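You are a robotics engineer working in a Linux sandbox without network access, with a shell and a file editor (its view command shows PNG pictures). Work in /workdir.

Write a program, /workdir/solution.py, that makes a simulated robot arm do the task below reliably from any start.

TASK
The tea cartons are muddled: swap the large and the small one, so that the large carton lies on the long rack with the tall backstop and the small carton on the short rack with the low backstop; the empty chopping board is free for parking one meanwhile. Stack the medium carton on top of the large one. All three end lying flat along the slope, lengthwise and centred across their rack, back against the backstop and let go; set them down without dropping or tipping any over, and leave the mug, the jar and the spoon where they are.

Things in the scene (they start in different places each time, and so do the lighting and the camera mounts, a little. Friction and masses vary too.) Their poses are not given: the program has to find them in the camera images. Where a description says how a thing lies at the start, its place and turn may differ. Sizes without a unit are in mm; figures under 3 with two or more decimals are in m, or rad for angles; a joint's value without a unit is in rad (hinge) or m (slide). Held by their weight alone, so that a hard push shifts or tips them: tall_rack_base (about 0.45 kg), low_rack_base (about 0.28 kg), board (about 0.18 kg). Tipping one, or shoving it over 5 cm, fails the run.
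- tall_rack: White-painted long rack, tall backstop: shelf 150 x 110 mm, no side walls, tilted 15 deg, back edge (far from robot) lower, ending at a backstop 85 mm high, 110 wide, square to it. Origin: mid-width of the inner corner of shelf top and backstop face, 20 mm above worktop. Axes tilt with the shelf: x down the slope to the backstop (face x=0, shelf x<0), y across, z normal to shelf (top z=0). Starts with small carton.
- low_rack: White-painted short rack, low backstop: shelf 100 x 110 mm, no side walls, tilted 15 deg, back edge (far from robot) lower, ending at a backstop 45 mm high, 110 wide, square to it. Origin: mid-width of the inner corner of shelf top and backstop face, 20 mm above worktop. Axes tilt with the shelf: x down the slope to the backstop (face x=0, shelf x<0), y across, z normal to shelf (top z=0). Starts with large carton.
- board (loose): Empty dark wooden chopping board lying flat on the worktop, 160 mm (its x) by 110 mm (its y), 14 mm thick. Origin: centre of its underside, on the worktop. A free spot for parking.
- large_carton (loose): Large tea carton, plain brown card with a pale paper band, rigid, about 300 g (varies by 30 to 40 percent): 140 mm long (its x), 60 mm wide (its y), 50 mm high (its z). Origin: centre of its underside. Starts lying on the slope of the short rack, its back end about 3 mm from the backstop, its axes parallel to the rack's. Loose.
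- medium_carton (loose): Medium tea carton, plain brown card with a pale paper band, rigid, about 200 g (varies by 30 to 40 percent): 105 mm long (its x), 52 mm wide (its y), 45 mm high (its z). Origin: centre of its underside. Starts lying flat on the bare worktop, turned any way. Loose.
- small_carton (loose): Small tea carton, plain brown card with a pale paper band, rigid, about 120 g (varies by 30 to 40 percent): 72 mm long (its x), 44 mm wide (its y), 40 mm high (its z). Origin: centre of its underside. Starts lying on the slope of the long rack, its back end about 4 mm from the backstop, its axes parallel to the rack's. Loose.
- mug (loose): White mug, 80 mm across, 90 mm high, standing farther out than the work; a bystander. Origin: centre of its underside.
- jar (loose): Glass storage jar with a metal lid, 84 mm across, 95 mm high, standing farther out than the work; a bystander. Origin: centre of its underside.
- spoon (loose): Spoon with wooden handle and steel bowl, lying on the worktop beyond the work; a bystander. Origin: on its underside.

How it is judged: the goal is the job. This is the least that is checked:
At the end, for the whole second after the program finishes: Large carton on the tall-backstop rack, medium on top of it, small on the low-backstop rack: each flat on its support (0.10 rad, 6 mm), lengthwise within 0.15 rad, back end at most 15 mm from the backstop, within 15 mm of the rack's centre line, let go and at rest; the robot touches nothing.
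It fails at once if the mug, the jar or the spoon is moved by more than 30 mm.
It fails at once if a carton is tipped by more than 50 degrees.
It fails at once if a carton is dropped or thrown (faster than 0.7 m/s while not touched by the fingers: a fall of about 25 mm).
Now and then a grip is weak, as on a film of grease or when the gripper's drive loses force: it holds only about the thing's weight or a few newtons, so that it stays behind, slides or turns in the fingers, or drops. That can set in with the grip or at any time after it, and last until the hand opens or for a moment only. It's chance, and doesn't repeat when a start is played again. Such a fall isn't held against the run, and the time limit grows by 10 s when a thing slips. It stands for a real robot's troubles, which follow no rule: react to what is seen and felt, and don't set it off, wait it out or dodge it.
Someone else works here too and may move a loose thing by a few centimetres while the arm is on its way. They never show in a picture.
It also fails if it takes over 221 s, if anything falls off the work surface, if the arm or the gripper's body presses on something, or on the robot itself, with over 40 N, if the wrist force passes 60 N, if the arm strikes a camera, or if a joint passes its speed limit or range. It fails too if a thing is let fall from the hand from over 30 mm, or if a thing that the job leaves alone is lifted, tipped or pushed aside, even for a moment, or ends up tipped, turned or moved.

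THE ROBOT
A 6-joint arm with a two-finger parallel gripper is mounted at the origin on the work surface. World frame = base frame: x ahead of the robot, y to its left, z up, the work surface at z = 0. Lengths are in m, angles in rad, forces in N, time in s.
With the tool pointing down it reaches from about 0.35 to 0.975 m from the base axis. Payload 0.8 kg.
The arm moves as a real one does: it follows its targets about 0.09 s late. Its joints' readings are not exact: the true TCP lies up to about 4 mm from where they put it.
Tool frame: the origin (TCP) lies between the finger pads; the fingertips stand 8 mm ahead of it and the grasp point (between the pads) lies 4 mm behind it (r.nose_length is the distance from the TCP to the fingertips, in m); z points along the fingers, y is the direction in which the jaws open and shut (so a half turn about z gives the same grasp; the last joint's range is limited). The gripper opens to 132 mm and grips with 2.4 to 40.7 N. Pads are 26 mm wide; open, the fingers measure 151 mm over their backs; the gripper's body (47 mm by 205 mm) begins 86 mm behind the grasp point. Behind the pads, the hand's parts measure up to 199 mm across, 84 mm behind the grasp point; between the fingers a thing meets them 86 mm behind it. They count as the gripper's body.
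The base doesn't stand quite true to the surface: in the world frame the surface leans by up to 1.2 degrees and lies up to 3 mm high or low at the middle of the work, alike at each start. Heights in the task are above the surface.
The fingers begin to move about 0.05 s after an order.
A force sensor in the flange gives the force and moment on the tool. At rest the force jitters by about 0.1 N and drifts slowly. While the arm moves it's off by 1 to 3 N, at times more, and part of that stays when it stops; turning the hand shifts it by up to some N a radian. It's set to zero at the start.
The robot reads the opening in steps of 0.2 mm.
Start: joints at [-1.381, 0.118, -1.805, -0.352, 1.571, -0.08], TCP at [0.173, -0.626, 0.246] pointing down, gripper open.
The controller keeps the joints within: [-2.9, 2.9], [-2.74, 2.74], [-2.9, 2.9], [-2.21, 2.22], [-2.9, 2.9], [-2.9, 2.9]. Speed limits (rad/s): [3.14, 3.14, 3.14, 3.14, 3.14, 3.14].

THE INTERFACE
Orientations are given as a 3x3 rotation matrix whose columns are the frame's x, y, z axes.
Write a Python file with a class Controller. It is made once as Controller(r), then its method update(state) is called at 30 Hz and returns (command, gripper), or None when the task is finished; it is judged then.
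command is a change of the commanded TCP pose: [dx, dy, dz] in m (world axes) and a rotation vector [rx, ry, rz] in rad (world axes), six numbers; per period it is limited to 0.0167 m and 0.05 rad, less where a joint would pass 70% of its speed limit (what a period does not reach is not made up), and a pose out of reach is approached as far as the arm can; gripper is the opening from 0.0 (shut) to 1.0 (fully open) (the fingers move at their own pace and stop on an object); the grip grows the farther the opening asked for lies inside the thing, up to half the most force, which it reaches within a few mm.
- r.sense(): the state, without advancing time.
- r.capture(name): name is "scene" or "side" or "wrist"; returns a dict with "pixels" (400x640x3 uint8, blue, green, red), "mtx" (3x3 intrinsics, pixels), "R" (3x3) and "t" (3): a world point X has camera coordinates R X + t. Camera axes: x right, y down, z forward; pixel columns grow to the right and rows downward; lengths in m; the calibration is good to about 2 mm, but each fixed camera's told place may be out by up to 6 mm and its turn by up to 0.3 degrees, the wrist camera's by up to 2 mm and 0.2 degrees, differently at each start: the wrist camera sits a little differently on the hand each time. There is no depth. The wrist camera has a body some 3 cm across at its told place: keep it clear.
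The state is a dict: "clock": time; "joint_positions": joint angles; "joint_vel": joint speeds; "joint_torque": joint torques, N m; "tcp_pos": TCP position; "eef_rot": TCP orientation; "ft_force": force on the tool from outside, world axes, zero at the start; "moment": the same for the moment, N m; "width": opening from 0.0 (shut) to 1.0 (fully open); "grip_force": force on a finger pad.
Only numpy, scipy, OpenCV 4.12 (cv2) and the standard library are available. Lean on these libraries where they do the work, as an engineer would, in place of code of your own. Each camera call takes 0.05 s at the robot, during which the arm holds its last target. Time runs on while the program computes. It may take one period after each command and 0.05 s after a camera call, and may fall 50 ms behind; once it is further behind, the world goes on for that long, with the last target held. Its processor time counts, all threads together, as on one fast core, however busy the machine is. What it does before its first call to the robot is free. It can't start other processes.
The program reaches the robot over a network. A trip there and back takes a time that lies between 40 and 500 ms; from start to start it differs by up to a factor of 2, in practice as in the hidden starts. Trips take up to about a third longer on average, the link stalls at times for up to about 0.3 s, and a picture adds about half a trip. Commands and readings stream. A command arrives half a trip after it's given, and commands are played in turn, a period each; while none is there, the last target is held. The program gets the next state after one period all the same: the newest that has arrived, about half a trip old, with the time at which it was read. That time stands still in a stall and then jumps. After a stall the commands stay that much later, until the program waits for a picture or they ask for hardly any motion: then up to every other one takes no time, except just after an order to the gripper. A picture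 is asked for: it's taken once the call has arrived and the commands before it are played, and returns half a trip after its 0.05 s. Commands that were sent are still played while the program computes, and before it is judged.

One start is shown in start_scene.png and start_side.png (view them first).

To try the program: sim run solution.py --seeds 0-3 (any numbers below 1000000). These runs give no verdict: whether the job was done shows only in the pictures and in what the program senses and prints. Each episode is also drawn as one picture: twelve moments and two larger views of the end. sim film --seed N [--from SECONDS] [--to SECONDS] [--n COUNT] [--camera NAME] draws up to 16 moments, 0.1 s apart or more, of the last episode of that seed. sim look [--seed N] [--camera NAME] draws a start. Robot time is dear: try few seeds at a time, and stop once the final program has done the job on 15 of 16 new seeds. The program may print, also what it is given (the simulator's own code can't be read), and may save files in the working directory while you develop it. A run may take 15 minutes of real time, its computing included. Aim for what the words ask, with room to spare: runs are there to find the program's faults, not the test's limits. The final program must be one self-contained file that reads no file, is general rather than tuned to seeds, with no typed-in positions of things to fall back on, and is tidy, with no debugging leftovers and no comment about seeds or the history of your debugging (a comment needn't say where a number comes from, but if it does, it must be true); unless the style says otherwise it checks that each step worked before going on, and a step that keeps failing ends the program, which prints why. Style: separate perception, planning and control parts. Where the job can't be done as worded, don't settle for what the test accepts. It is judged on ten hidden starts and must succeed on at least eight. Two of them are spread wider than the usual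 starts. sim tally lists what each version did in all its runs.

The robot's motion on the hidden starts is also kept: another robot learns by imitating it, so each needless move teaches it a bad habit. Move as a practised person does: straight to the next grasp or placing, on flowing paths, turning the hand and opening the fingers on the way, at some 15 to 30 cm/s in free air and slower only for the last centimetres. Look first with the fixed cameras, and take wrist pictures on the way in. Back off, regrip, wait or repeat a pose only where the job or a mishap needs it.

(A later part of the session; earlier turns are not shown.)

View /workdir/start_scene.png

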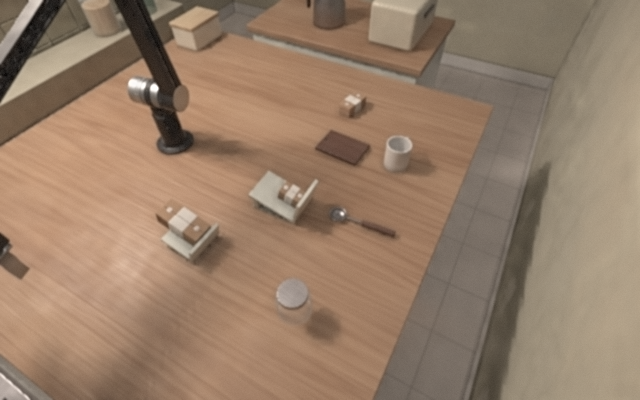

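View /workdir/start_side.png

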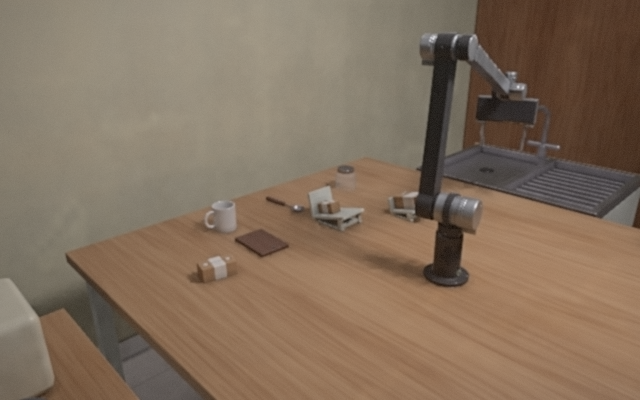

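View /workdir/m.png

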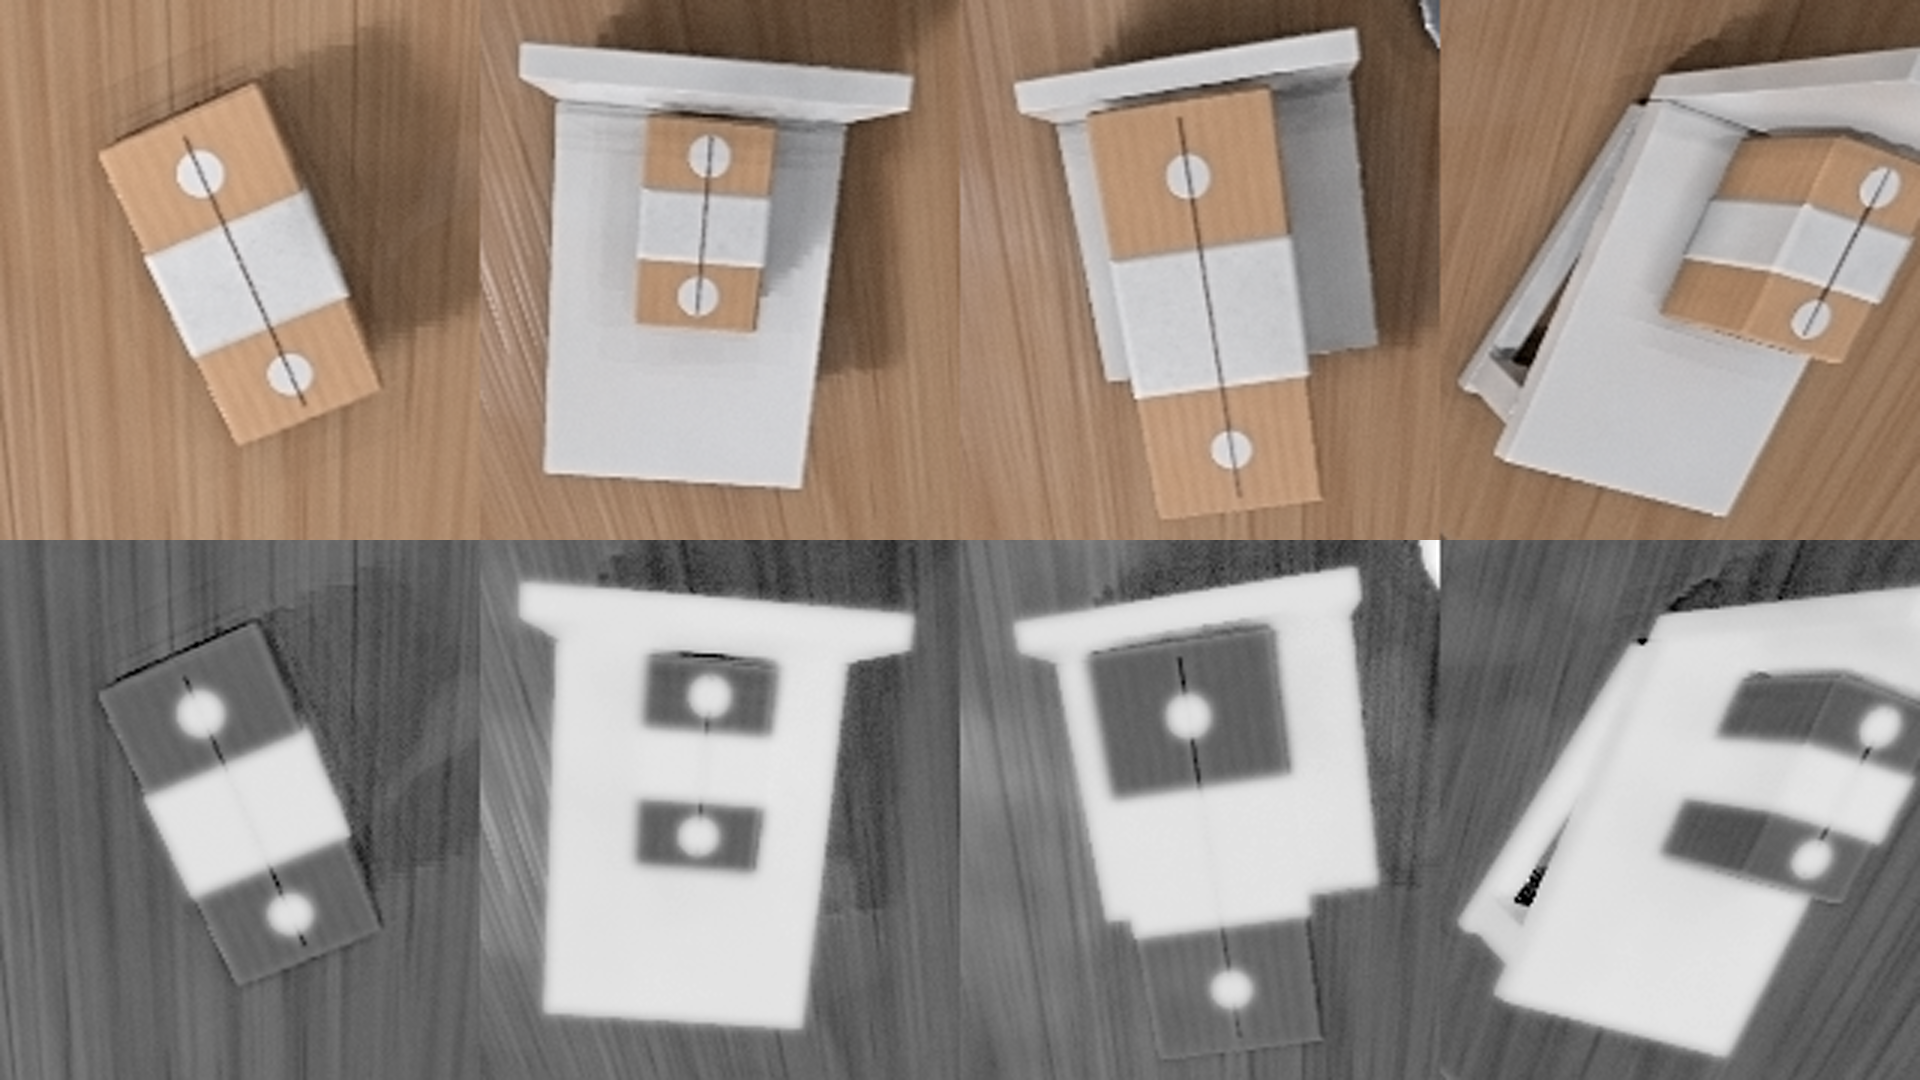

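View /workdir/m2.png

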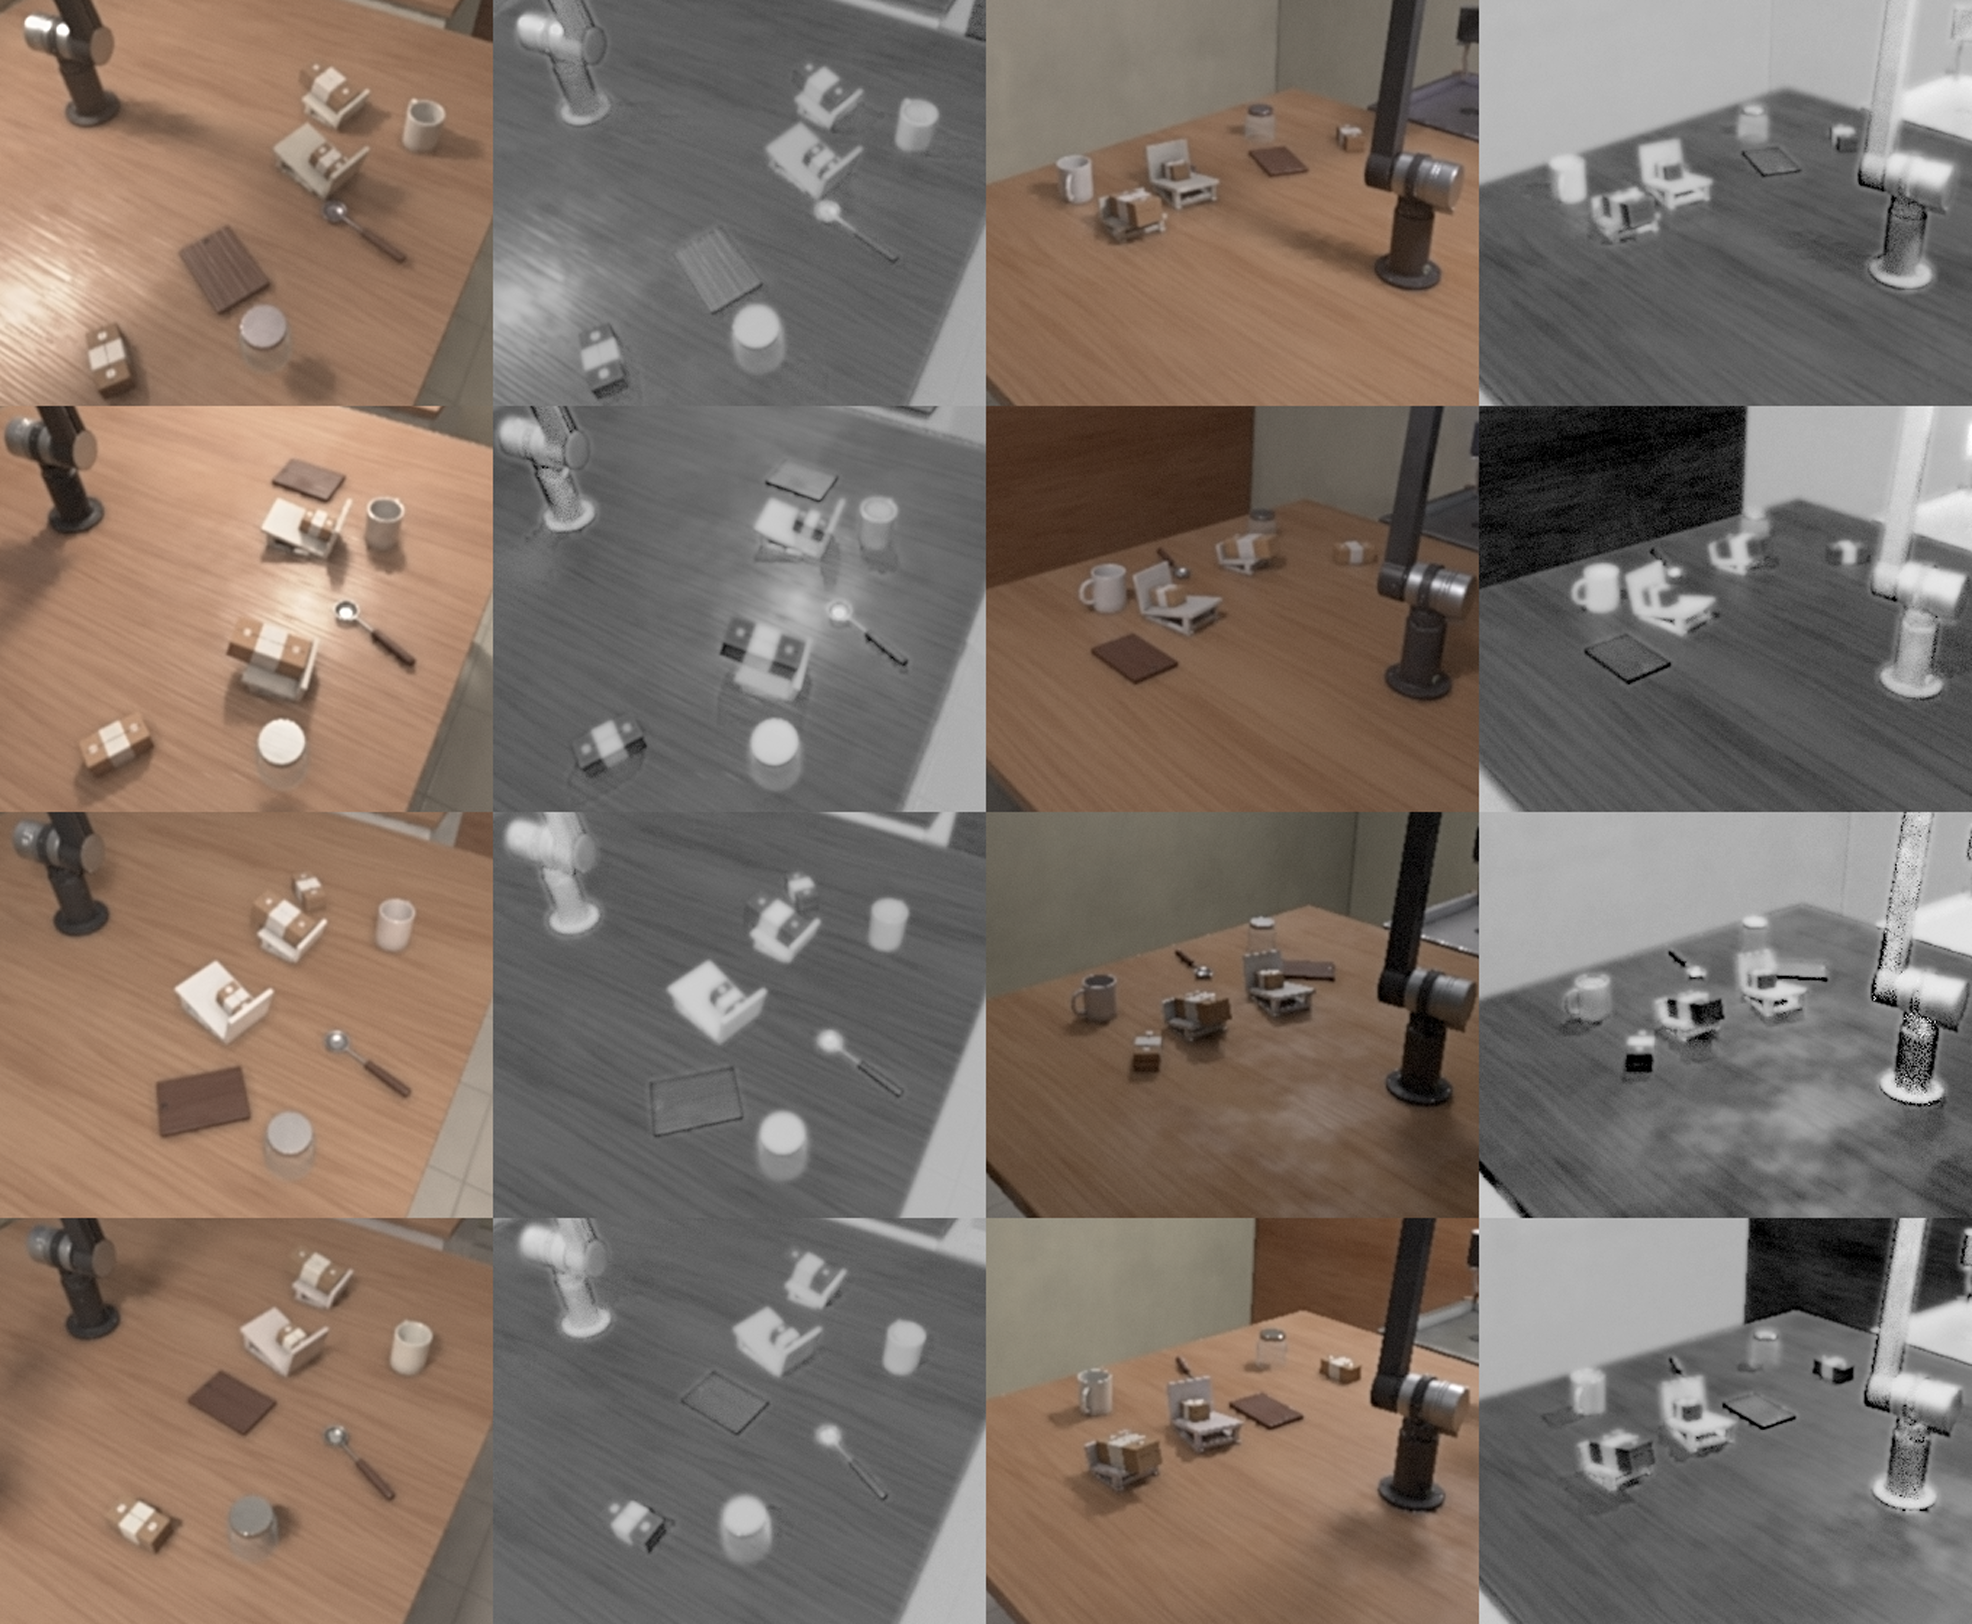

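```bash
cd /workdir; cat > part1.py <<'E'
"""Swap the large and the small tea carton between their racks and stack the medium one.

Perception  finds things by sweeping templates over the pictures and fitting their edges.
Planning    chooses the next carton to move, the grasp, the placing and the timed paths.
Control     streams the paths, watches force and grip, and checks each step.

Poses are 4x4 matrices; lengths are in m, angles in rad, forces in N.
"""
import itertools
from collections import deque, namedtuple

import cv2
import numpy as np
from scipy.linalg import block_diag
from scipy.ndimage import gaussian_filter1d
from scipy.spatial.transform import Rotation

cv2.setNumThreads(1)


# ======================================================================================
# Geometry and models of the things
# ======================================================================================

def pose(position=(0, 0, 0), rotation=None):
    result = np.eye(4)
    result[:3, 3] = position
    if rotation is not None:
        result[:3, :3] = rotation
    return result


def shift(x=0.0, y=0.0, z=0.0):
    return pose((x, y, z))


def turn(x=0.0, y=0.0, z=0.0):
    return pose(rotation=cv2.Rodrigues(np.array([x, y, z], float))[0])


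def inverse(frame):
    return pose(-frame[:3, :3].T @ frame[:3, 3], frame[:3, :3].T)


def transform(frame, points):
    return points @ frame[:3, :3].T + frame[:3, 3]


def difference(to, start):
    """Translation and rotation vector, in world axes, that lead from one pose to another."""
    rotation = Rotation.from_matrix(to[:3, :3] @ start[:3, :3].T)
    return np.r_[to[:3, 3] - start[:3, 3], rotation.as_rotvec()]


def displaced(frame, step):
    return pose(frame[:3, 3] + step[:3], turn(*step[3:])[:3, :3] @ frame[:3, :3])


def heading(frame):
    return np.arctan2(frame[1, 0], frame[0, 0])


def tilt(frame):
    return np.arccos(np.clip(frame[2, 2], -1, 1))


def lattice(xs, ys, zs):
    return np.stack(np.meshgrid(xs, ys, zs, indexing="ij"), -1).reshape(-1, 3).astype(float)


BROWN, PALE, DARK, UNKNOWN = range(4)
Box = namedtuple("Box", "low high colour")
EDGE_SPACING = 0.005
RACK_SLOPE = np.radians(15)
RACK_ON_WORKTOP = shift(z=0.020) @ turn(y=RACK_SLOPE)


def box(low, high, colour=UNKNOWN):
    return Box(np.array(low, float), np.array(high, float), colour)


def box_edges(low, high, axes=(0, 1, 2)):
    """Rows of (point, tangent) on those edges of a box that run along the given axes."""
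    rows = []
    for axis in axes:
        count = max(1, round((high[axis] - low[axis]) / EDGE_SPACING))
        spans = [(a, b) for a, b in zip(low, high)]
        spans[axis] = np.linspace(low[axis], high[axis], 2 * count + 1)[1::2]
        points = lattice(*spans)
        rows.append(np.c_[points, np.tile(np.eye(3)[axis], (len(points), 1))])
    return np.vstack(rows)


class Thing:
    """A rigid thing made of boxes; the top of the first box is where others can rest."""
    colour = PALE  # the colour by which it stands out from the worktop

    def __init__(self, name, boxes, frame=None):
        self.name, self.boxes, self.pose = name, boxes, frame
        self.support = None
        self.size = boxes[0].high - boxes[0].low
        self.centre = (boxes[0].high + boxes[0].low) / 2

    def top(self):
        return self.pose @ shift(*self.centre[:2], self.boxes[0].high[2])

    def colour_at(self, part, points):
        return part.colour


class Carton(Thing):
    BAND, DOT_PLACE, DOT_RADIUS = 0.17, 0.32, 0.007  # the first two are shares of the length

    def __init__(self, name, length, width, height, mass):
        high = np.array([length / 2, width / 2, height])
        low = high * (-1, -1, 0)
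        super().__init__(name, [box(low, high, BROWN)])
        self.weight = 9.81 * mass
        band = np.array([2 * self.BAND, 1, 1])
        angle = (np.arange(12) + 0.5) * np.pi / 6
        cos, sin = np.cos(angle), np.sin(angle)
        dots = [np.c_[side * self.DOT_PLACE * length + self.DOT_RADIUS * cos,
                      self.DOT_RADIUS * sin, height + 0 * cos, -sin, cos, 0 * cos]
                for side in (-1, 1)]
        self.edges = np.vstack([box_edges(low, high), box_edges(low * band, high * band, (1, 2)),
                                *dots])

    def colour_at(self, part, points):
        x, length = np.abs(points[:, 0]), self.size[0]
        dot = np.hypot(x - self.DOT_PLACE * length, points[:, 1]) < self.DOT_RADIUS
        dot &= points[:, 2] > self.size[2] / 2
        return np.where((x < self.BAND * length) | dot, PALE, BROWN)

    def template(self):
        """Points that look pale, points that look brown, and points in the air beside it."""
        across = (-0.33, 0, 0.33)
        marked = lattice((-0.11, -0.04, 0.04, 0.11), (-0.36, -0.18, 0, 0.18, 0.36), 1)
        plain = np.vstack([lattice((-0.44, 0.44), across, 1),
                           lattice((-0.34, -0.24, 0.24, 0.34), (-0.33, 0.33), 1)])
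        beside = lattice((-0.1, 0, 0.1), (-0.7, 0.7), 1)
        return marked * self.size, plain * self.size, beside * self.size


class Rack(Thing):
    HALF_WIDTH, PLATE = 0.055, 0.008

    def __init__(self, name, length, backstop):
        side, plate = self.HALF_WIDTH, self.PLATE
        shelf = box((-length, -side, -plate), (0, side, 0), PALE)
        stop = box((0, -side, -plate), (plate, side, backstop), PALE)
        stand = box((-length, -side, -0.06), (plate, side, -plate))
        super().__init__(name, [shelf, stop, stand])
        self.backstop = backstop
        self.edges = np.vstack([box_edges(*shelf[:2]), box_edges(*stop[:2])])

    def template(self, carton):
        """As for a carton, for the rack together with the carton that lies on it."""
        length = self.size[0]
        along, across = np.linspace(0.008 - length, -0.008, 6), np.linspace(-0.046, 0.046, 5)
        shelf = lattice(along, across, 0)
        bare = (np.abs(shelf[:, 1]) > 0.04) | (shelf[:, 0] < -carton.size[0] - 0.03)
        marked, plain, _ = (transform(berth(carton, 0.003), p) for p in carton.template())
        beside = np.vstack([lattice(along, (-0.068, 0.068), 0),
                            lattice(-length - 0.014, (-0.046, 0.046), 0),
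                            lattice(0.022, across, self.backstop)])
        return np.vstack([marked, shelf[bare], lattice(0.004, across, self.backstop)]), plain, beside


class Board(Thing):
    colour = DARK

    def __init__(self):
        super().__init__("board", [box((-0.08, -0.055, 0), (0.08, 0.055, 0.014), DARK)])
        self.edges = box_edges(*self.boxes[0][:2])

    def template(self):
        along, across = np.linspace(-0.07, 0.07, 6), np.linspace(-0.045, 0.045, 4)
        beside = np.vstack([lattice(along, (-0.066, 0.066), 0.014),
                            lattice((-0.091, 0.091), across, 0.014)])
        return lattice(along, across, 0.014), np.empty((0, 3)), beside


def berth(carton, gap, height=0.0):
    """Pose in a rack's frame of a carton that lies centred, with a gap to the backstop."""
    return shift(-carton.size[0] / 2 - gap, 0, height)


def hand_model(tool, opening):
    """The gripper's body and its fingers, which thicken towards the body."""
    boxes = [box((-0.024, -0.103, -0.17), (0.024, 0.103, -0.088))]
    for side, (near, far, thick) in itertools.product(
            (-1, 1), ((0.008, -0.022, 0.011), (-0.022, -0.055, 0.02), (-0.055, -0.09, 0.034))):
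        inner, outer = sorted((side * opening / 2, side * (opening / 2 + thick)))
        boxes.append(box((-0.014, inner, far), (0.014, outer, near)))
    return Thing("hand", boxes, tool)


class World:
    """What is believed about the things: their poses and what each rests on."""

    def __init__(self):
        self.worktop = Thing("worktop", [box((-2, -2, -0.1), (2, 2, 0), BROWN)], pose())
        self.column = Thing("arm", [box((-0.06, -0.06, 0), (0.06, 0.06, 0.7))], pose())
        self.tall = Rack("tall rack", 0.150, 0.085)
        self.low = Rack("low rack", 0.100, 0.045)
        self.board = Board()
        self.large = Carton("large carton", 0.140, 0.060, 0.050, 0.30)
        self.medium = Carton("medium carton", 0.105, 0.052, 0.045, 0.20)
        self.small = Carton("small carton", 0.072, 0.044, 0.040, 0.12)
        self.cartons = (self.large, self.medium, self.small)

    def located(self):
        return [t for t in (self.tall, self.low, self.board, *self.cartons) if t.pose is not None]


class Failure(Exception):
    """The job can't be carried on."""


# ======================================================================================
# Perception
# ======================================================================================

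Fit = namedtuple("Fit", "quality pose")


class View:
    """One calibrated picture, with colour maps that hardly depend on the lighting."""

    def __init__(self, shot, hand):
        self.hand = hand
        self.matrix = shot["mtx"] @ np.c_[shot["R"], shot["t"]]
        self.focal = shot["mtx"][0, 0]
        self.eye = -shot["R"].T @ shot["t"]
        self.unproject = np.linalg.inv(self.matrix[:, :3])
        pixels = shot["pixels"].astype(np.float32) + 4
        self.limit = np.array(pixels.shape[1::-1]) - 3
        self.grey = cv2.cvtColor(pixels, cv2.COLOR_BGR2GRAY)
        blue, green, red = cv2.split(cv2.log(cv2.GaussianBlur(pixels, (3, 3), 0.7)))
        purple = 0.45 * blue + 0.55 * red - green
        self.maps = {PALE: blue - red, DARK: 2.0 * purple - 0.25 * green}

    def project(self, points):
        image = points @ self.matrix[:, :3].T + self.matrix[:, 3]
        depth = np.maximum(image[..., 2:], 1e-3)
        return image[..., :2] / depth, depth

    def contains(self, pixels):
        return ((pixels > 2) & (pixels < self.limit)).all(-1)


def sample(image, pixels):
    return cv2.remap(image, pixels.astype(np.float32), None, cv2.INTER_LINEAR,
                     borderMode=cv2.BORDER_REPLICATE)


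def cast_rays(view, pixels, scenery):
    """Depth and colour seen at the pixels; scenery is a list of (thing, pose)."""
    rays = view.unproject @ np.c_[pixels, np.ones(len(pixels))].T
    depth, colour = np.full(len(pixels), np.inf), np.full(len(pixels), UNKNOWN)
    for thing, frame in scenery:
        eye, local = transform(inverse(frame), view.eye), frame[:3, :3].T @ rays + 1e-12
        for part in thing.boxes:
            a, b = (part.low - eye)[:, None] / local, (part.high - eye)[:, None] / local
            enter, leave = np.minimum(a, b).max(0), np.maximum(a, b).min(0)
            hit = (enter < leave) & (enter > 0) & (enter < depth)
            if hit.any():
                depth[hit] = enter[hit]
                colour[hit] = thing.colour_at(part, eye + (local[:, hit] * enter[hit]).T)
    return depth, colour


class Outline:
    """The edge points of a thing that a view should show, and the colour step at each."""
    STEP = 0.5  # pixels between the samples of a profile across an edge

    def __init__(self, view, thing, frame, others):
        self.view, self.edges, self.map = view, thing.edges, view.maps[thing.colour]
        _, pixels, depth, normals = self.locate(frame)
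        scenery = [(thing, frame)] + [(t, t.pose) for t in (*others, view.hand)]
        probes = np.vstack([pixels, pixels + 1.5 * normals, pixels - 1.5 * normals])
        seen, colour = (a.reshape(3, -1) for a in cast_rays(view, probes, scenery))
        visible = (seen[0] > depth[:, 0] - 0.001) & view.contains(pixels)
        sign = (colour[1] == thing.colour) * 1.0 - (colour[2] == thing.colour)
        sign[(colour[1:] == UNKNOWN).any(0)] = 0
        self.edges, self.sign = thing.edges[visible], sign[visible]
        self.count = np.count_nonzero(self.sign)

    def locate(self, frame):
        points = transform(frame, self.edges[:, :3])
        pixels, depth = self.view.project(points)
        along = self.view.project(points + 1e-3 * self.edges[:, 3:] @ frame[:3, :3].T)[0] - pixels
        normals = along[:, ::-1] * (1, -1) / (np.linalg.norm(along, axis=1, keepdims=True) + 1e-9)
        return points, pixels, depth, normals

    def agreement(self, frame):
        """How many of the expected colour steps the picture shows."""
        _, pixels, _, normals = self.locate(frame)
        sides = sample(self.map, pixels[:, None] + normals[:, None] * np.array([[-1.5], [1.5]]))
        return np.clip(self.sign * (sides[:, 1] - sides[:, 0]) / 0.12, -1, 1).sum()

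    def equations(self, frame, reach):
        """Weighted rows (Jacobian, offset) that draw the outline to the picture's edges.

        With a reach it seeks colour steps that far away; with none it settles on the
        steps in brightness close by, which are sharper.
        """
        points, pixels, depth, normals = self.locate(frame)
        span = max(2.5, reach * self.view.focal / depth.mean()) if reach else 1.5
        steps = int(span / self.STEP) + 2
        offsets = self.STEP * np.arange(-steps, steps + 1)
        line = pixels[:, None] + normals[:, None] * offsets[:, None]
        if reach:
            slope = gaussian_filter1d(sample(self.map, line), 1.2, order=1, mode="nearest")
            response = self.sign[:, None] * slope / 0.025
        else:
            profile = sample(self.view.grey, line)
            response = np.abs(np.gradient(profile, axis=1)) / profile.mean(1, keepdims=True) / 0.06
        rows = np.arange(len(line))
        best = (response * np.exp(-0.5 * (offsets / span) ** 2))[:, 1:-1].argmax(1) + 1
        before, peak, after = (response[rows, best + k] for k in (-1, 0, 1))
        vertex = 0.5 * (after - before) / np.maximum(2 * peak - before - after, 1e-6)
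        offset = offsets[best] + self.STEP * np.clip(vertex, -1, 1)
        weight = np.clip(peak - 0.15, 0, 1) / (1 + (2.5 * offset / span) ** 2)
        weight[self.sign == 0] *= 0.4
        matrix = self.view.matrix[:, :3]
        pull = (normals @ matrix[:2] - (normals * pixels).sum(1, keepdims=True) * matrix[2]) / depth
        return np.sqrt(weight)[:, None] * np.c_[pull, np.cross(points - frame[:3, 3], pull), offset]


def belief(axes, height, lean, slide=0.05, spin=0.5):
    """Information matrix for a pose expected on the xy plane of the given frame."""
    rotation = block_diag(axes[:3, :3], axes[:3, :3])
    return rotation @ np.diag(np.array([slide, slide, height, lean, lean, spin]) ** -2) @ rotation.T


def fit_edges(views, thing, guess, prior, others, reaches):
    """Gauss-Newton fit of a pose; its quality is the share of colour steps that are seen."""
    frame, outlines = guess, []
    for reach in reaches:
        outlines = [Outline(view, thing, frame, others) for view in views]
        outlines = [outline for outline in outlines if outline.count >= 10]
        if not outlines:
            return Fit(0.0, guess)
        for _ in range(3):
            rows = np.vstack([outline.equations(frame, reach) for outline in outlines])
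            jacobian, offset = rows[:, :6], rows[:, 6]
            step = np.linalg.solve(jacobian.T @ jacobian + prior,
                                   jacobian.T @ offset + prior @ difference(guess, frame))
            frame = displaced(frame, step)
    return Fit(sum(o.agreement(frame) for o in outlines) / sum(o.count for o in outlines), frame)


def sweep(views, colour, template, surface, places, headings, keep):
    """The best few distinct poses on a surface, by correlation of a template with the views."""
    marked, plain, beside = template
    points = np.vstack([marked, plain, beside, beside * (1, 1, 0)])
    wanted = np.r_[np.ones(len(marked)), np.zeros(len(plain) + len(beside))]
    wanted = ((wanted - wanted.mean()) / wanted.std() / len(wanted)).astype(np.float32)
    origins = transform(surface, places)
    scores = np.zeros((len(headings), len(places)))
    for view, (row, angle) in itertools.product(views, enumerate(headings)):
        base = (origins @ view.matrix[:, :3].T + view.matrix[:, 3]).astype(np.float32)
        arms = (view.matrix[:, :3] @ (surface @ turn(z=angle))[:3, :3] @ points.T).astype(np.float32)
        u, v, depth = (base[:, k, None] + arms[k] for k in range(3))
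        values = cv2.remap(view.maps[colour], u / depth, v / depth, cv2.INTER_LINEAR,
                           borderMode=cv2.BORDER_REPLICATE)
        # Beside a thing the worktop shows either at the height of its top or at its foot.
        values, foot = values[:, :len(wanted)], values[:, len(wanted):]
        values[:, -len(beside):] = np.minimum(values[:, -len(beside):], foot)
        scores[row] += np.maximum(values @ wanted / np.sqrt(values.var(1) + 0.05 ** 2), 0) ** 2
    best, found = scores.max(0), []
    while len(found) < keep and best.max() > 0.1:
        index = best.argmax()
        found.append(surface @ pose(places[index]) @ turn(z=headings[scores[:, index].argmax()]))
        best[np.linalg.norm(places - places[index], axis=1) < 0.025] = 0
    return found


def stands_out(views, colour, points):
    """Which points show more of a colour than their surroundings do, in any view."""
    result = np.zeros(len(points), bool)
    for view in views:
        image = cv2.blur(view.maps[colour], (3, 3))
        width = int(0.2 * view.focal / np.linalg.norm(view.eye - points.mean(0))) | 1
        relief = cv2.morphologyEx(image, cv2.MORPH_TOPHAT, np.ones((width, width), np.uint8))
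        pixels = view.project(points)[0]
        result |= view.contains(pixels) & (sample(relief, pixels[None])[0] > 0.17)
    return result


class Perception:
    """Keeps the world up to date from pictures."""
    GOOD = 0.7
    HALF_TURN = np.radians(np.arange(-90, 90, 12))
    ROUGH, FINE = (0.012, 0.005), (0.014, 0.006, 0.002, None)

    def __init__(self, world):
        self.world = world
        grid = lattice(np.arange(0.1, 0.92, 0.007), np.arange(-0.72, 0.72, 0.007), 0)
        radius = np.linalg.norm(grid, axis=1)
        self.reachable = grid[(radius > 0.28) & (radius < 0.95)]

    def others(self, thing):
        world = self.world
        return [t for t in (*world.located(), world.worktop, world.column) if t is not thing]

    def survey(self, views):
        """Find everything in the fixed cameras' views, as it lies at the start."""
        world = self.world
        self.find_rack(views, world.tall, world.small)
        self.find_rack(views, world.low, world.large)
        for thing in (world.board, world.medium):
            self.find_on_worktop(views, thing)

    def free_places(self, views, thing, height):
        places = self.reachable
        for other in self.world.located():
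            if other is not thing:
                local = transform(inverse(other.top()), places)
                places = places[(np.abs(local[:, :2]) > other.size[:2] / 2 + 0.015).any(1)]
        return places[stands_out(views, thing.colour, places + (0, 0, height))]

    def find_rack(self, views, rack, carton):
        worktop = self.world.worktop
        band = transform(RACK_ON_WORKTOP @ berth(carton, 0.003), carton.size * (0, 0, 1))
        stance = shift(-band[0]) @ RACK_ON_WORKTOP
        template = [transform(stance, points) for points in rack.template(carton)]
        places = self.free_places(views[:1], rack, band[2])
        options = []
        for guess in sweep(views, PALE, template, worktop.pose, places, self.HALF_TURN, 3):
            rack.pose = guess @ stance
            carton.pose = rack.pose @ berth(carton, 0.003)
            outer = fit_edges(views, rack, rack.pose, belief(worktop.pose, 0.004, 0.005),
                              self.others(rack), self.ROUGH)
            rack.pose = outer.pose
            inner = fit_edges(views, carton, rack.pose @ berth(carton, 0.003),
                              belief(rack.pose, 0.001, 0.003, 0.01, 0.01),
                              self.others(carton), self.ROUGH)
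            options.append(((outer.quality + inner.quality) / 2, outer.pose, inner.pose))
            if options[-1][0] > 0.8:
                break
        quality, rack.pose, carton.pose = max(options, key=lambda o: o[0], default=(0, None, None))
        print(rack.name, [round(o[0], 2) for o in options])  # DBG
        if quality < 0.4:
            raise Failure(f"the {rack.name} is not to be seen")
        rack.support, carton.support = worktop, rack

    def find_on_worktop(self, views, thing):
        worktop = self.world.worktop
        places = self.free_places(views, thing, thing.size[2])
        guesses = sweep(views, thing.colour, thing.template(), worktop.pose, places,
                        self.HALF_TURN, 4)
        fits = [fit_edges(views, thing, guess, belief(worktop.pose, 0.004, 0.005),
                          self.others(thing), self.ROUGH) for guess in guesses]
        print(thing.name, [round(o[0], 2) for o in fits], len(places))  # DBG
        best = max(fits, key=lambda f: f.quality, default=Fit(0, None))
        if best.quality < 0.4:
            raise Failure(f"the {thing.name} is not to be seen")
        thing.pose, thing.support = best.pose, worktop
E
cat > t1.py <<'E'
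import sys,pickle,time,importlib
import numpy as np,cv2
S=importlib.import_module(sys.argv[1] if len(sys.argv)>1 and __name__=='__main__' else 'part1')
np.set_printoptions(precision=3,suppress=True,linewidth=200,legacy='1.25')
def draw(shot,view,P,k=2):
    im=cv2.resize(shot['pixels'],None,fx=k,fy=k,interpolation=cv2.INTER_CUBIC)
    for t in P.world.located():
        o=S.Outline(view,t,t.pose,P.others(t))
        if not len(o.edges): continue
        for p,s in zip(o.locate(t.pose)[1],o.sign):
            x,y=np.round((p+.5)*k-.5).astype(int); im[y:y+1+(k>2),x:x+1+(k>2)]=(0,255,0) if s else (255,0,0)
    return im
if __name__=='__main__':
  ims=[]
  for s in range(24):
    d=pickle.load(open(f'data/s{s}.pkl','rb'));st=d['state']
    t=time.process_time()
    h=S.hand_model(S.pose(st['tcp_pos'],st['eef_rot']),.132)
    V=[S.View(d[n],h) for n in('scene','side')]
    W=S.World();P=S.Perception(W)
    try:P.survey(V)
    except S.Failure as e: print('FAIL',e)
    print('==',s,round(time.process_time()-t,2),[np.r_[t.pose[:3,3],S.heading(t.pose)] for t in (W.tall,W.low,W.board,W.medium) if t.pose is not None])
    ims.append(cv2.resize(draw(d['scene'],V[0],P)[140:700,220:900],None,fx=.5,fy=.5,interpolation=cv2.INTER_AREA))
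  cv2.imwrite('m.png',np.vstack([np.hstack(ims[i:i+6]) for i in range(0,24,6)]))
E
OMP_NUM_THREADS=1 OPENBLAS_NUM_THREADS=1 python3 t1.py | paste - - - - -
```

View /workdir/m.png

```text
tall rack [0.83]	low rack [0.9]	board [0.66, 0.66, 0.66, 0.36] 2161	medium carton [0.9, 0.45, 0.23, 0.21] 3892	== 0 0.37 [array([ 0.608, -0.208,  0.019, -0.274]), array([0.641, 0.098, 0.019, 0.182]), array([ 0.494,  0.316, -0.007, -0.708]), array([ 0.53 , -0.441,  0.   ,  0.383])]
tall rack [0.8]	low rack [0.93]	board [0.58, 0.59, 0.54, 0.3] 2755	medium carton [0.85, 0.22, 0.56, 0.24] 4258	== 1 0.42 [array([0.704, 0.097, 0.022, 0.305]), array([ 0.502,  0.283,  0.021, -0.06 ]), array([ 0.478, -0.272, -0.007, -0.037]), array([ 0.553, -0.129,  0.001, -1.503])]
tall rack [0.73, 0.65, 0.27]	low rack [0.85]	board [0.74, 0.73, 0.72, 0.33] 1970	medium carton [0.47, 0.25, 0.18, 0.18] 3811	== 2 0.41 [array([ 0.571, -0.208,  0.028, -0.204]), array([ 0.516,  0.33 ,  0.03 , -0.254]), array([0.6  , 0.117, 0.004, 0.346]), array([ 0.365, -0.442,  0.   ,  0.723])]
tall rack [0.82]	low rack [0.86]	board [0.91, 0.38, 0.36, 0.92] 1933	medium carton [0.83, 0.38, 0.2, 0.23] 4744	== 3 0.35 [array([ 0.588, -0.135,  0.031,  0.064]), array([ 0.565,  0.321,  0.029, -0.223]), array([0.583, 0.063, 0.006, 0.463]), array([ 0.377, -0.343,  0.005, -0.693])]
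tall rack [0.8]	low rack [0.92]	board [0.64, 0.64, 0.64, 0.41] 2271	medium carton [0.78, 0.35, 0.26, 0.37] 3402	== 4 0.31 [array([ 0.628,  0.086,  0.022, -0.239]), array([ 0.548,  0.288,  0.023, -0.205]), array([ 0.54 , -0.21 , -0.012, -0.457]), array([ 0.477, -0.456, -0.001, -0.631])]
tall rack [0.83]	low rack [0.81]	board [0.78, 0.77, 0.33, 0.62] 3973	medium carton [0.79, 0.28, 0.28, 0.78] 5009	== 5 0.41 [array([ 0.582, -0.382,  0.026, -0.119]), array([ 0.516, -0.178,  0.027, -0.142]), array([ 0.416,  0.381, -0.004,  0.   ]), array([0.467, 0.247, 0.004, 0.532])]
tall rack [0.79, 0.22, 0.79]	low rack [0.9]	board [0.75, 0.75, 0.27, 0.31] 4558	medium carton [0.93, 0.69, 0.24, 0.29] 5455	== 6 0.42 [array([ 0.456,  0.329,  0.029, -0.078]), array([ 0.541, -0.19 ,  0.027, -0.086]), array([0.557, 0.004, 0.005, 0.12 ]), array([ 0.353, -0.26 ,  0.006,  0.929])]
tall rack [0.8]	low rack [0.87]	board [0.75, 0.35, 0.56, 0.19] 2568	medium carton [0.92, 0.92, 0.23, 0.25] 2944	== 7 0.31 [array([ 0.572,  0.257,  0.027, -0.165]), array([ 0.601, -0.015,  0.029,  0.134]), array([ 0.501, -0.252,  0.004,  0.587]), array([0.662, 0.189, 0.003, 0.649])]
tall rack [0.81]	low rack [0.89]	board [0.8, 0.82, 0.8, 0.79] 3027	medium carton [0.87, 0.31, 0.63, 0.31] 6198	== 8 0.37 [array([0.433, 0.389, 0.017, 0.139]), array([ 0.646, -0.089,  0.023, -0.098]), array([ 0.547,  0.087, -0.   , -0.179]), array([ 0.427, -0.36 ,  0.004,  1.146])]
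tall rack [0.82]	low rack [0.82]	board [0.74, 0.75, 0.24, 0.75] 2124	medium carton [0.77, 0.31, 0.22, 0.27] 3735	== 9 0.32 [array([0.575, 0.217, 0.02 , 0.187]), array([ 0.685, -0.122,  0.02 ,  0.244]), array([ 0.429,  0.396, -0.008, -0.017]), array([ 0.474, -0.407, -0.004,  1.024])]
tall rack [0.83]	low rack [0.85]	board [0.45, 0.36, 0.35, 0.39] 1654	medium carton [0.86, 0.36, 0.28, 0.38] 4656	== 10 0.31 [array([ 0.693, -0.129,  0.019, -0.208]), array([0.436, 0.314, 0.02 , 0.255]), array([ 0.419, -0.327, -0.01 ,  0.163]), array([0.629, 0.035, 0.   , 1.184])]
tall rack [0.64, 0.43, 0.66]	low rack [0.78, 0.11, 0.57]	board [0.66, 0.34, 0.49, 0.66] 2322	medium carton [0.7, 0.69, 0.15, 0.34] 4411	== 11 0.41 [array([ 0.402,  0.27 ,  0.027, -0.265]), array([ 0.683,  0.176,  0.031, -0.216]), array([ 0.424, -0.328,  0.   , -0.126]), array([ 0.427, -0.033,  0.007,  0.531])]
tall rack [0.66, 0.4, 0.15]	low rack [0.83]	board [0.87, 0.7, 0.32, 0.42] 2715	medium carton [0.85, 0.37, 0.52, 0.21] 3914	== 12 0.35 [array([ 0.63 ,  0.362,  0.024, -0.177]), array([ 0.523,  0.212,  0.025, -0.211]), array([ 0.615, -0.119, -0.   ,  0.2  ]), array([ 0.43 , -0.355,  0.001, -0.559])]
tall rack [0.86]	low rack [0.87]	board [0.8, 0.79, 0.2, 0.8] 1994	medium carton [0.77, 0.36, 0.25, 0.23] 3440	== 13 0.3 [array([ 0.603,  0.147,  0.023, -0.129]), array([ 0.491, -0.094,  0.022, -0.294]), array([ 0.327, -0.349, -0.004, -0.193]), array([ 0.324,  0.362, -0.002, -0.194])]
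tall rack [0.82]	low rack [0.82]	board [0.55, 0.25, 0.05, 0.1] 6637	medium carton [0.78, 0.18, 0.27, 0.46] 4892	== 14 0.45 [array([ 0.542, -0.039,  0.031,  0.273]), array([0.422, 0.408, 0.028, 0.091]), array([ 0.419, -0.456,  0.003, -0.369]), array([ 0.629,  0.25 ,  0.005, -1.149])]
tall rack [0.83]	low rack [0.93]	board [0.89, 0.35, 0.41, 0.89] 2943	medium carton [0.75, 0.32, 0.36, 0.25] 4372	== 15 0.33 [array([ 0.525, -0.1  ,  0.023, -0.309]), array([ 0.527,  0.167,  0.021, -0.131]), array([ 0.546, -0.275, -0.004,  0.722]), array([ 0.442,  0.343, -0.002, -0.726])]
tall rack [0.8, 0.59, 0.24]	low rack [0.89]	board [0.87, 0.83, 0.87, 0.32] 3566	medium carton [0.84, 0.83, 0.29, 0.26] 5839	== 16 0.42 [array([ 0.597,  0.337,  0.03 , -0.095]), array([ 0.504, -0.305,  0.034,  0.21 ]), array([ 0.644, -0.077,  0.009,  0.56 ]), array([0.692, 0.179, 0.009, 0.342])]
tall rack [0.84]	low rack [0.9]	board [0.76, 0.76, 0.46, 0.36] 2419	medium carton [0.4, 0.32, 0.25, 0.29] 4257	== 17 0.34 [array([ 0.456, -0.336,  0.03 , -0.082]), array([0.373, 0.301, 0.027, 0.074]), array([ 0.512, -0.11 ,  0.005, -0.212]), array([0.64 , 0.106, 0.007, 1.154])]
tall rack [0.82]	low rack [0.86]	board [0.81, 0.81, 0.81, 0.81] 2178	medium carton [0.8, 0.14, 0.5, 0.29] 4221	== 18 0.3 [array([ 0.571,  0.233,  0.021, -0.252]), array([ 0.469, -0.287,  0.022,  0.047]), array([ 0.566, -0.161, -0.009, -0.494]), array([ 0.538,  0.401, -0.   ,  1.112])]
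tall rack [0.68, 0.72, 0.36]	low rack [0.81]	board [0.92, 0.93, 0.87, 0.48] 2316	medium carton [0.84, 0.24, 0.26, 0.4] 6217	== 19 0.42 [array([ 0.518,  0.137,  0.032, -0.188]), array([0.467, 0.398, 0.031, 0.012]), array([ 0.445, -0.041,  0.004, -0.09 ]), array([ 0.479, -0.369,  0.01 ,  0.013])]
tall rack [0.8, 0.62, 0.15]	low rack [0.85]	board [0.88, 0.88, 0.88, 0.26] 2032	medium carton [0.8, 0.78, 0.42, 0.74] 3987	== 20 0.36 [array([ 0.46 , -0.362,  0.031,  0.022]), array([ 0.685, -0.232,  0.036,  0.296]), array([ 0.59 ,  0.171,  0.001, -0.059]), array([0.396, 0.244, 0.003, 1.153])]
tall rack [0.67, 0.69, -0.05]	low rack [0.89]	board [0.85, 0.86, 0.85, 0.86] 1935	medium carton [0.88, 0.9, 0.32, 0.3] 5206	== 21 0.37 [array([ 0.487,  0.427,  0.021, -0.31 ]), array([ 0.594, -0.327,  0.021, -0.25 ]), array([ 0.6  ,  0.096, -0.005,  0.397]), array([ 0.683, -0.057,  0.004,  0.803])]
tall rack [0.87]	low rack [0.92]	board [-0.04, 0.17, 0.23, 0.01] 2147	FAIL the board is not to be seen	== 22 0.22 [array([ 0.657, -0.098,  0.025,  0.108]), array([0.652, 0.185, 0.023, 0.178])]
tall rack [0.68, 0.67, 0.28]	low rack [0.82]	board [0.74, 0.74, 0.74, 0.19] 2166	medium carton [0.79, 0.21, 0.31, 0.27] 4194	== 23 0.39 [array([ 0.562,  0.415,  0.021, -0.236]), array([ 0.572, -0.373,  0.026, -0.164]), array([ 0.642, -0.191, -0.004, -0.081]), array([ 0.482,  0.131, -0.003, -1.175])]
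```

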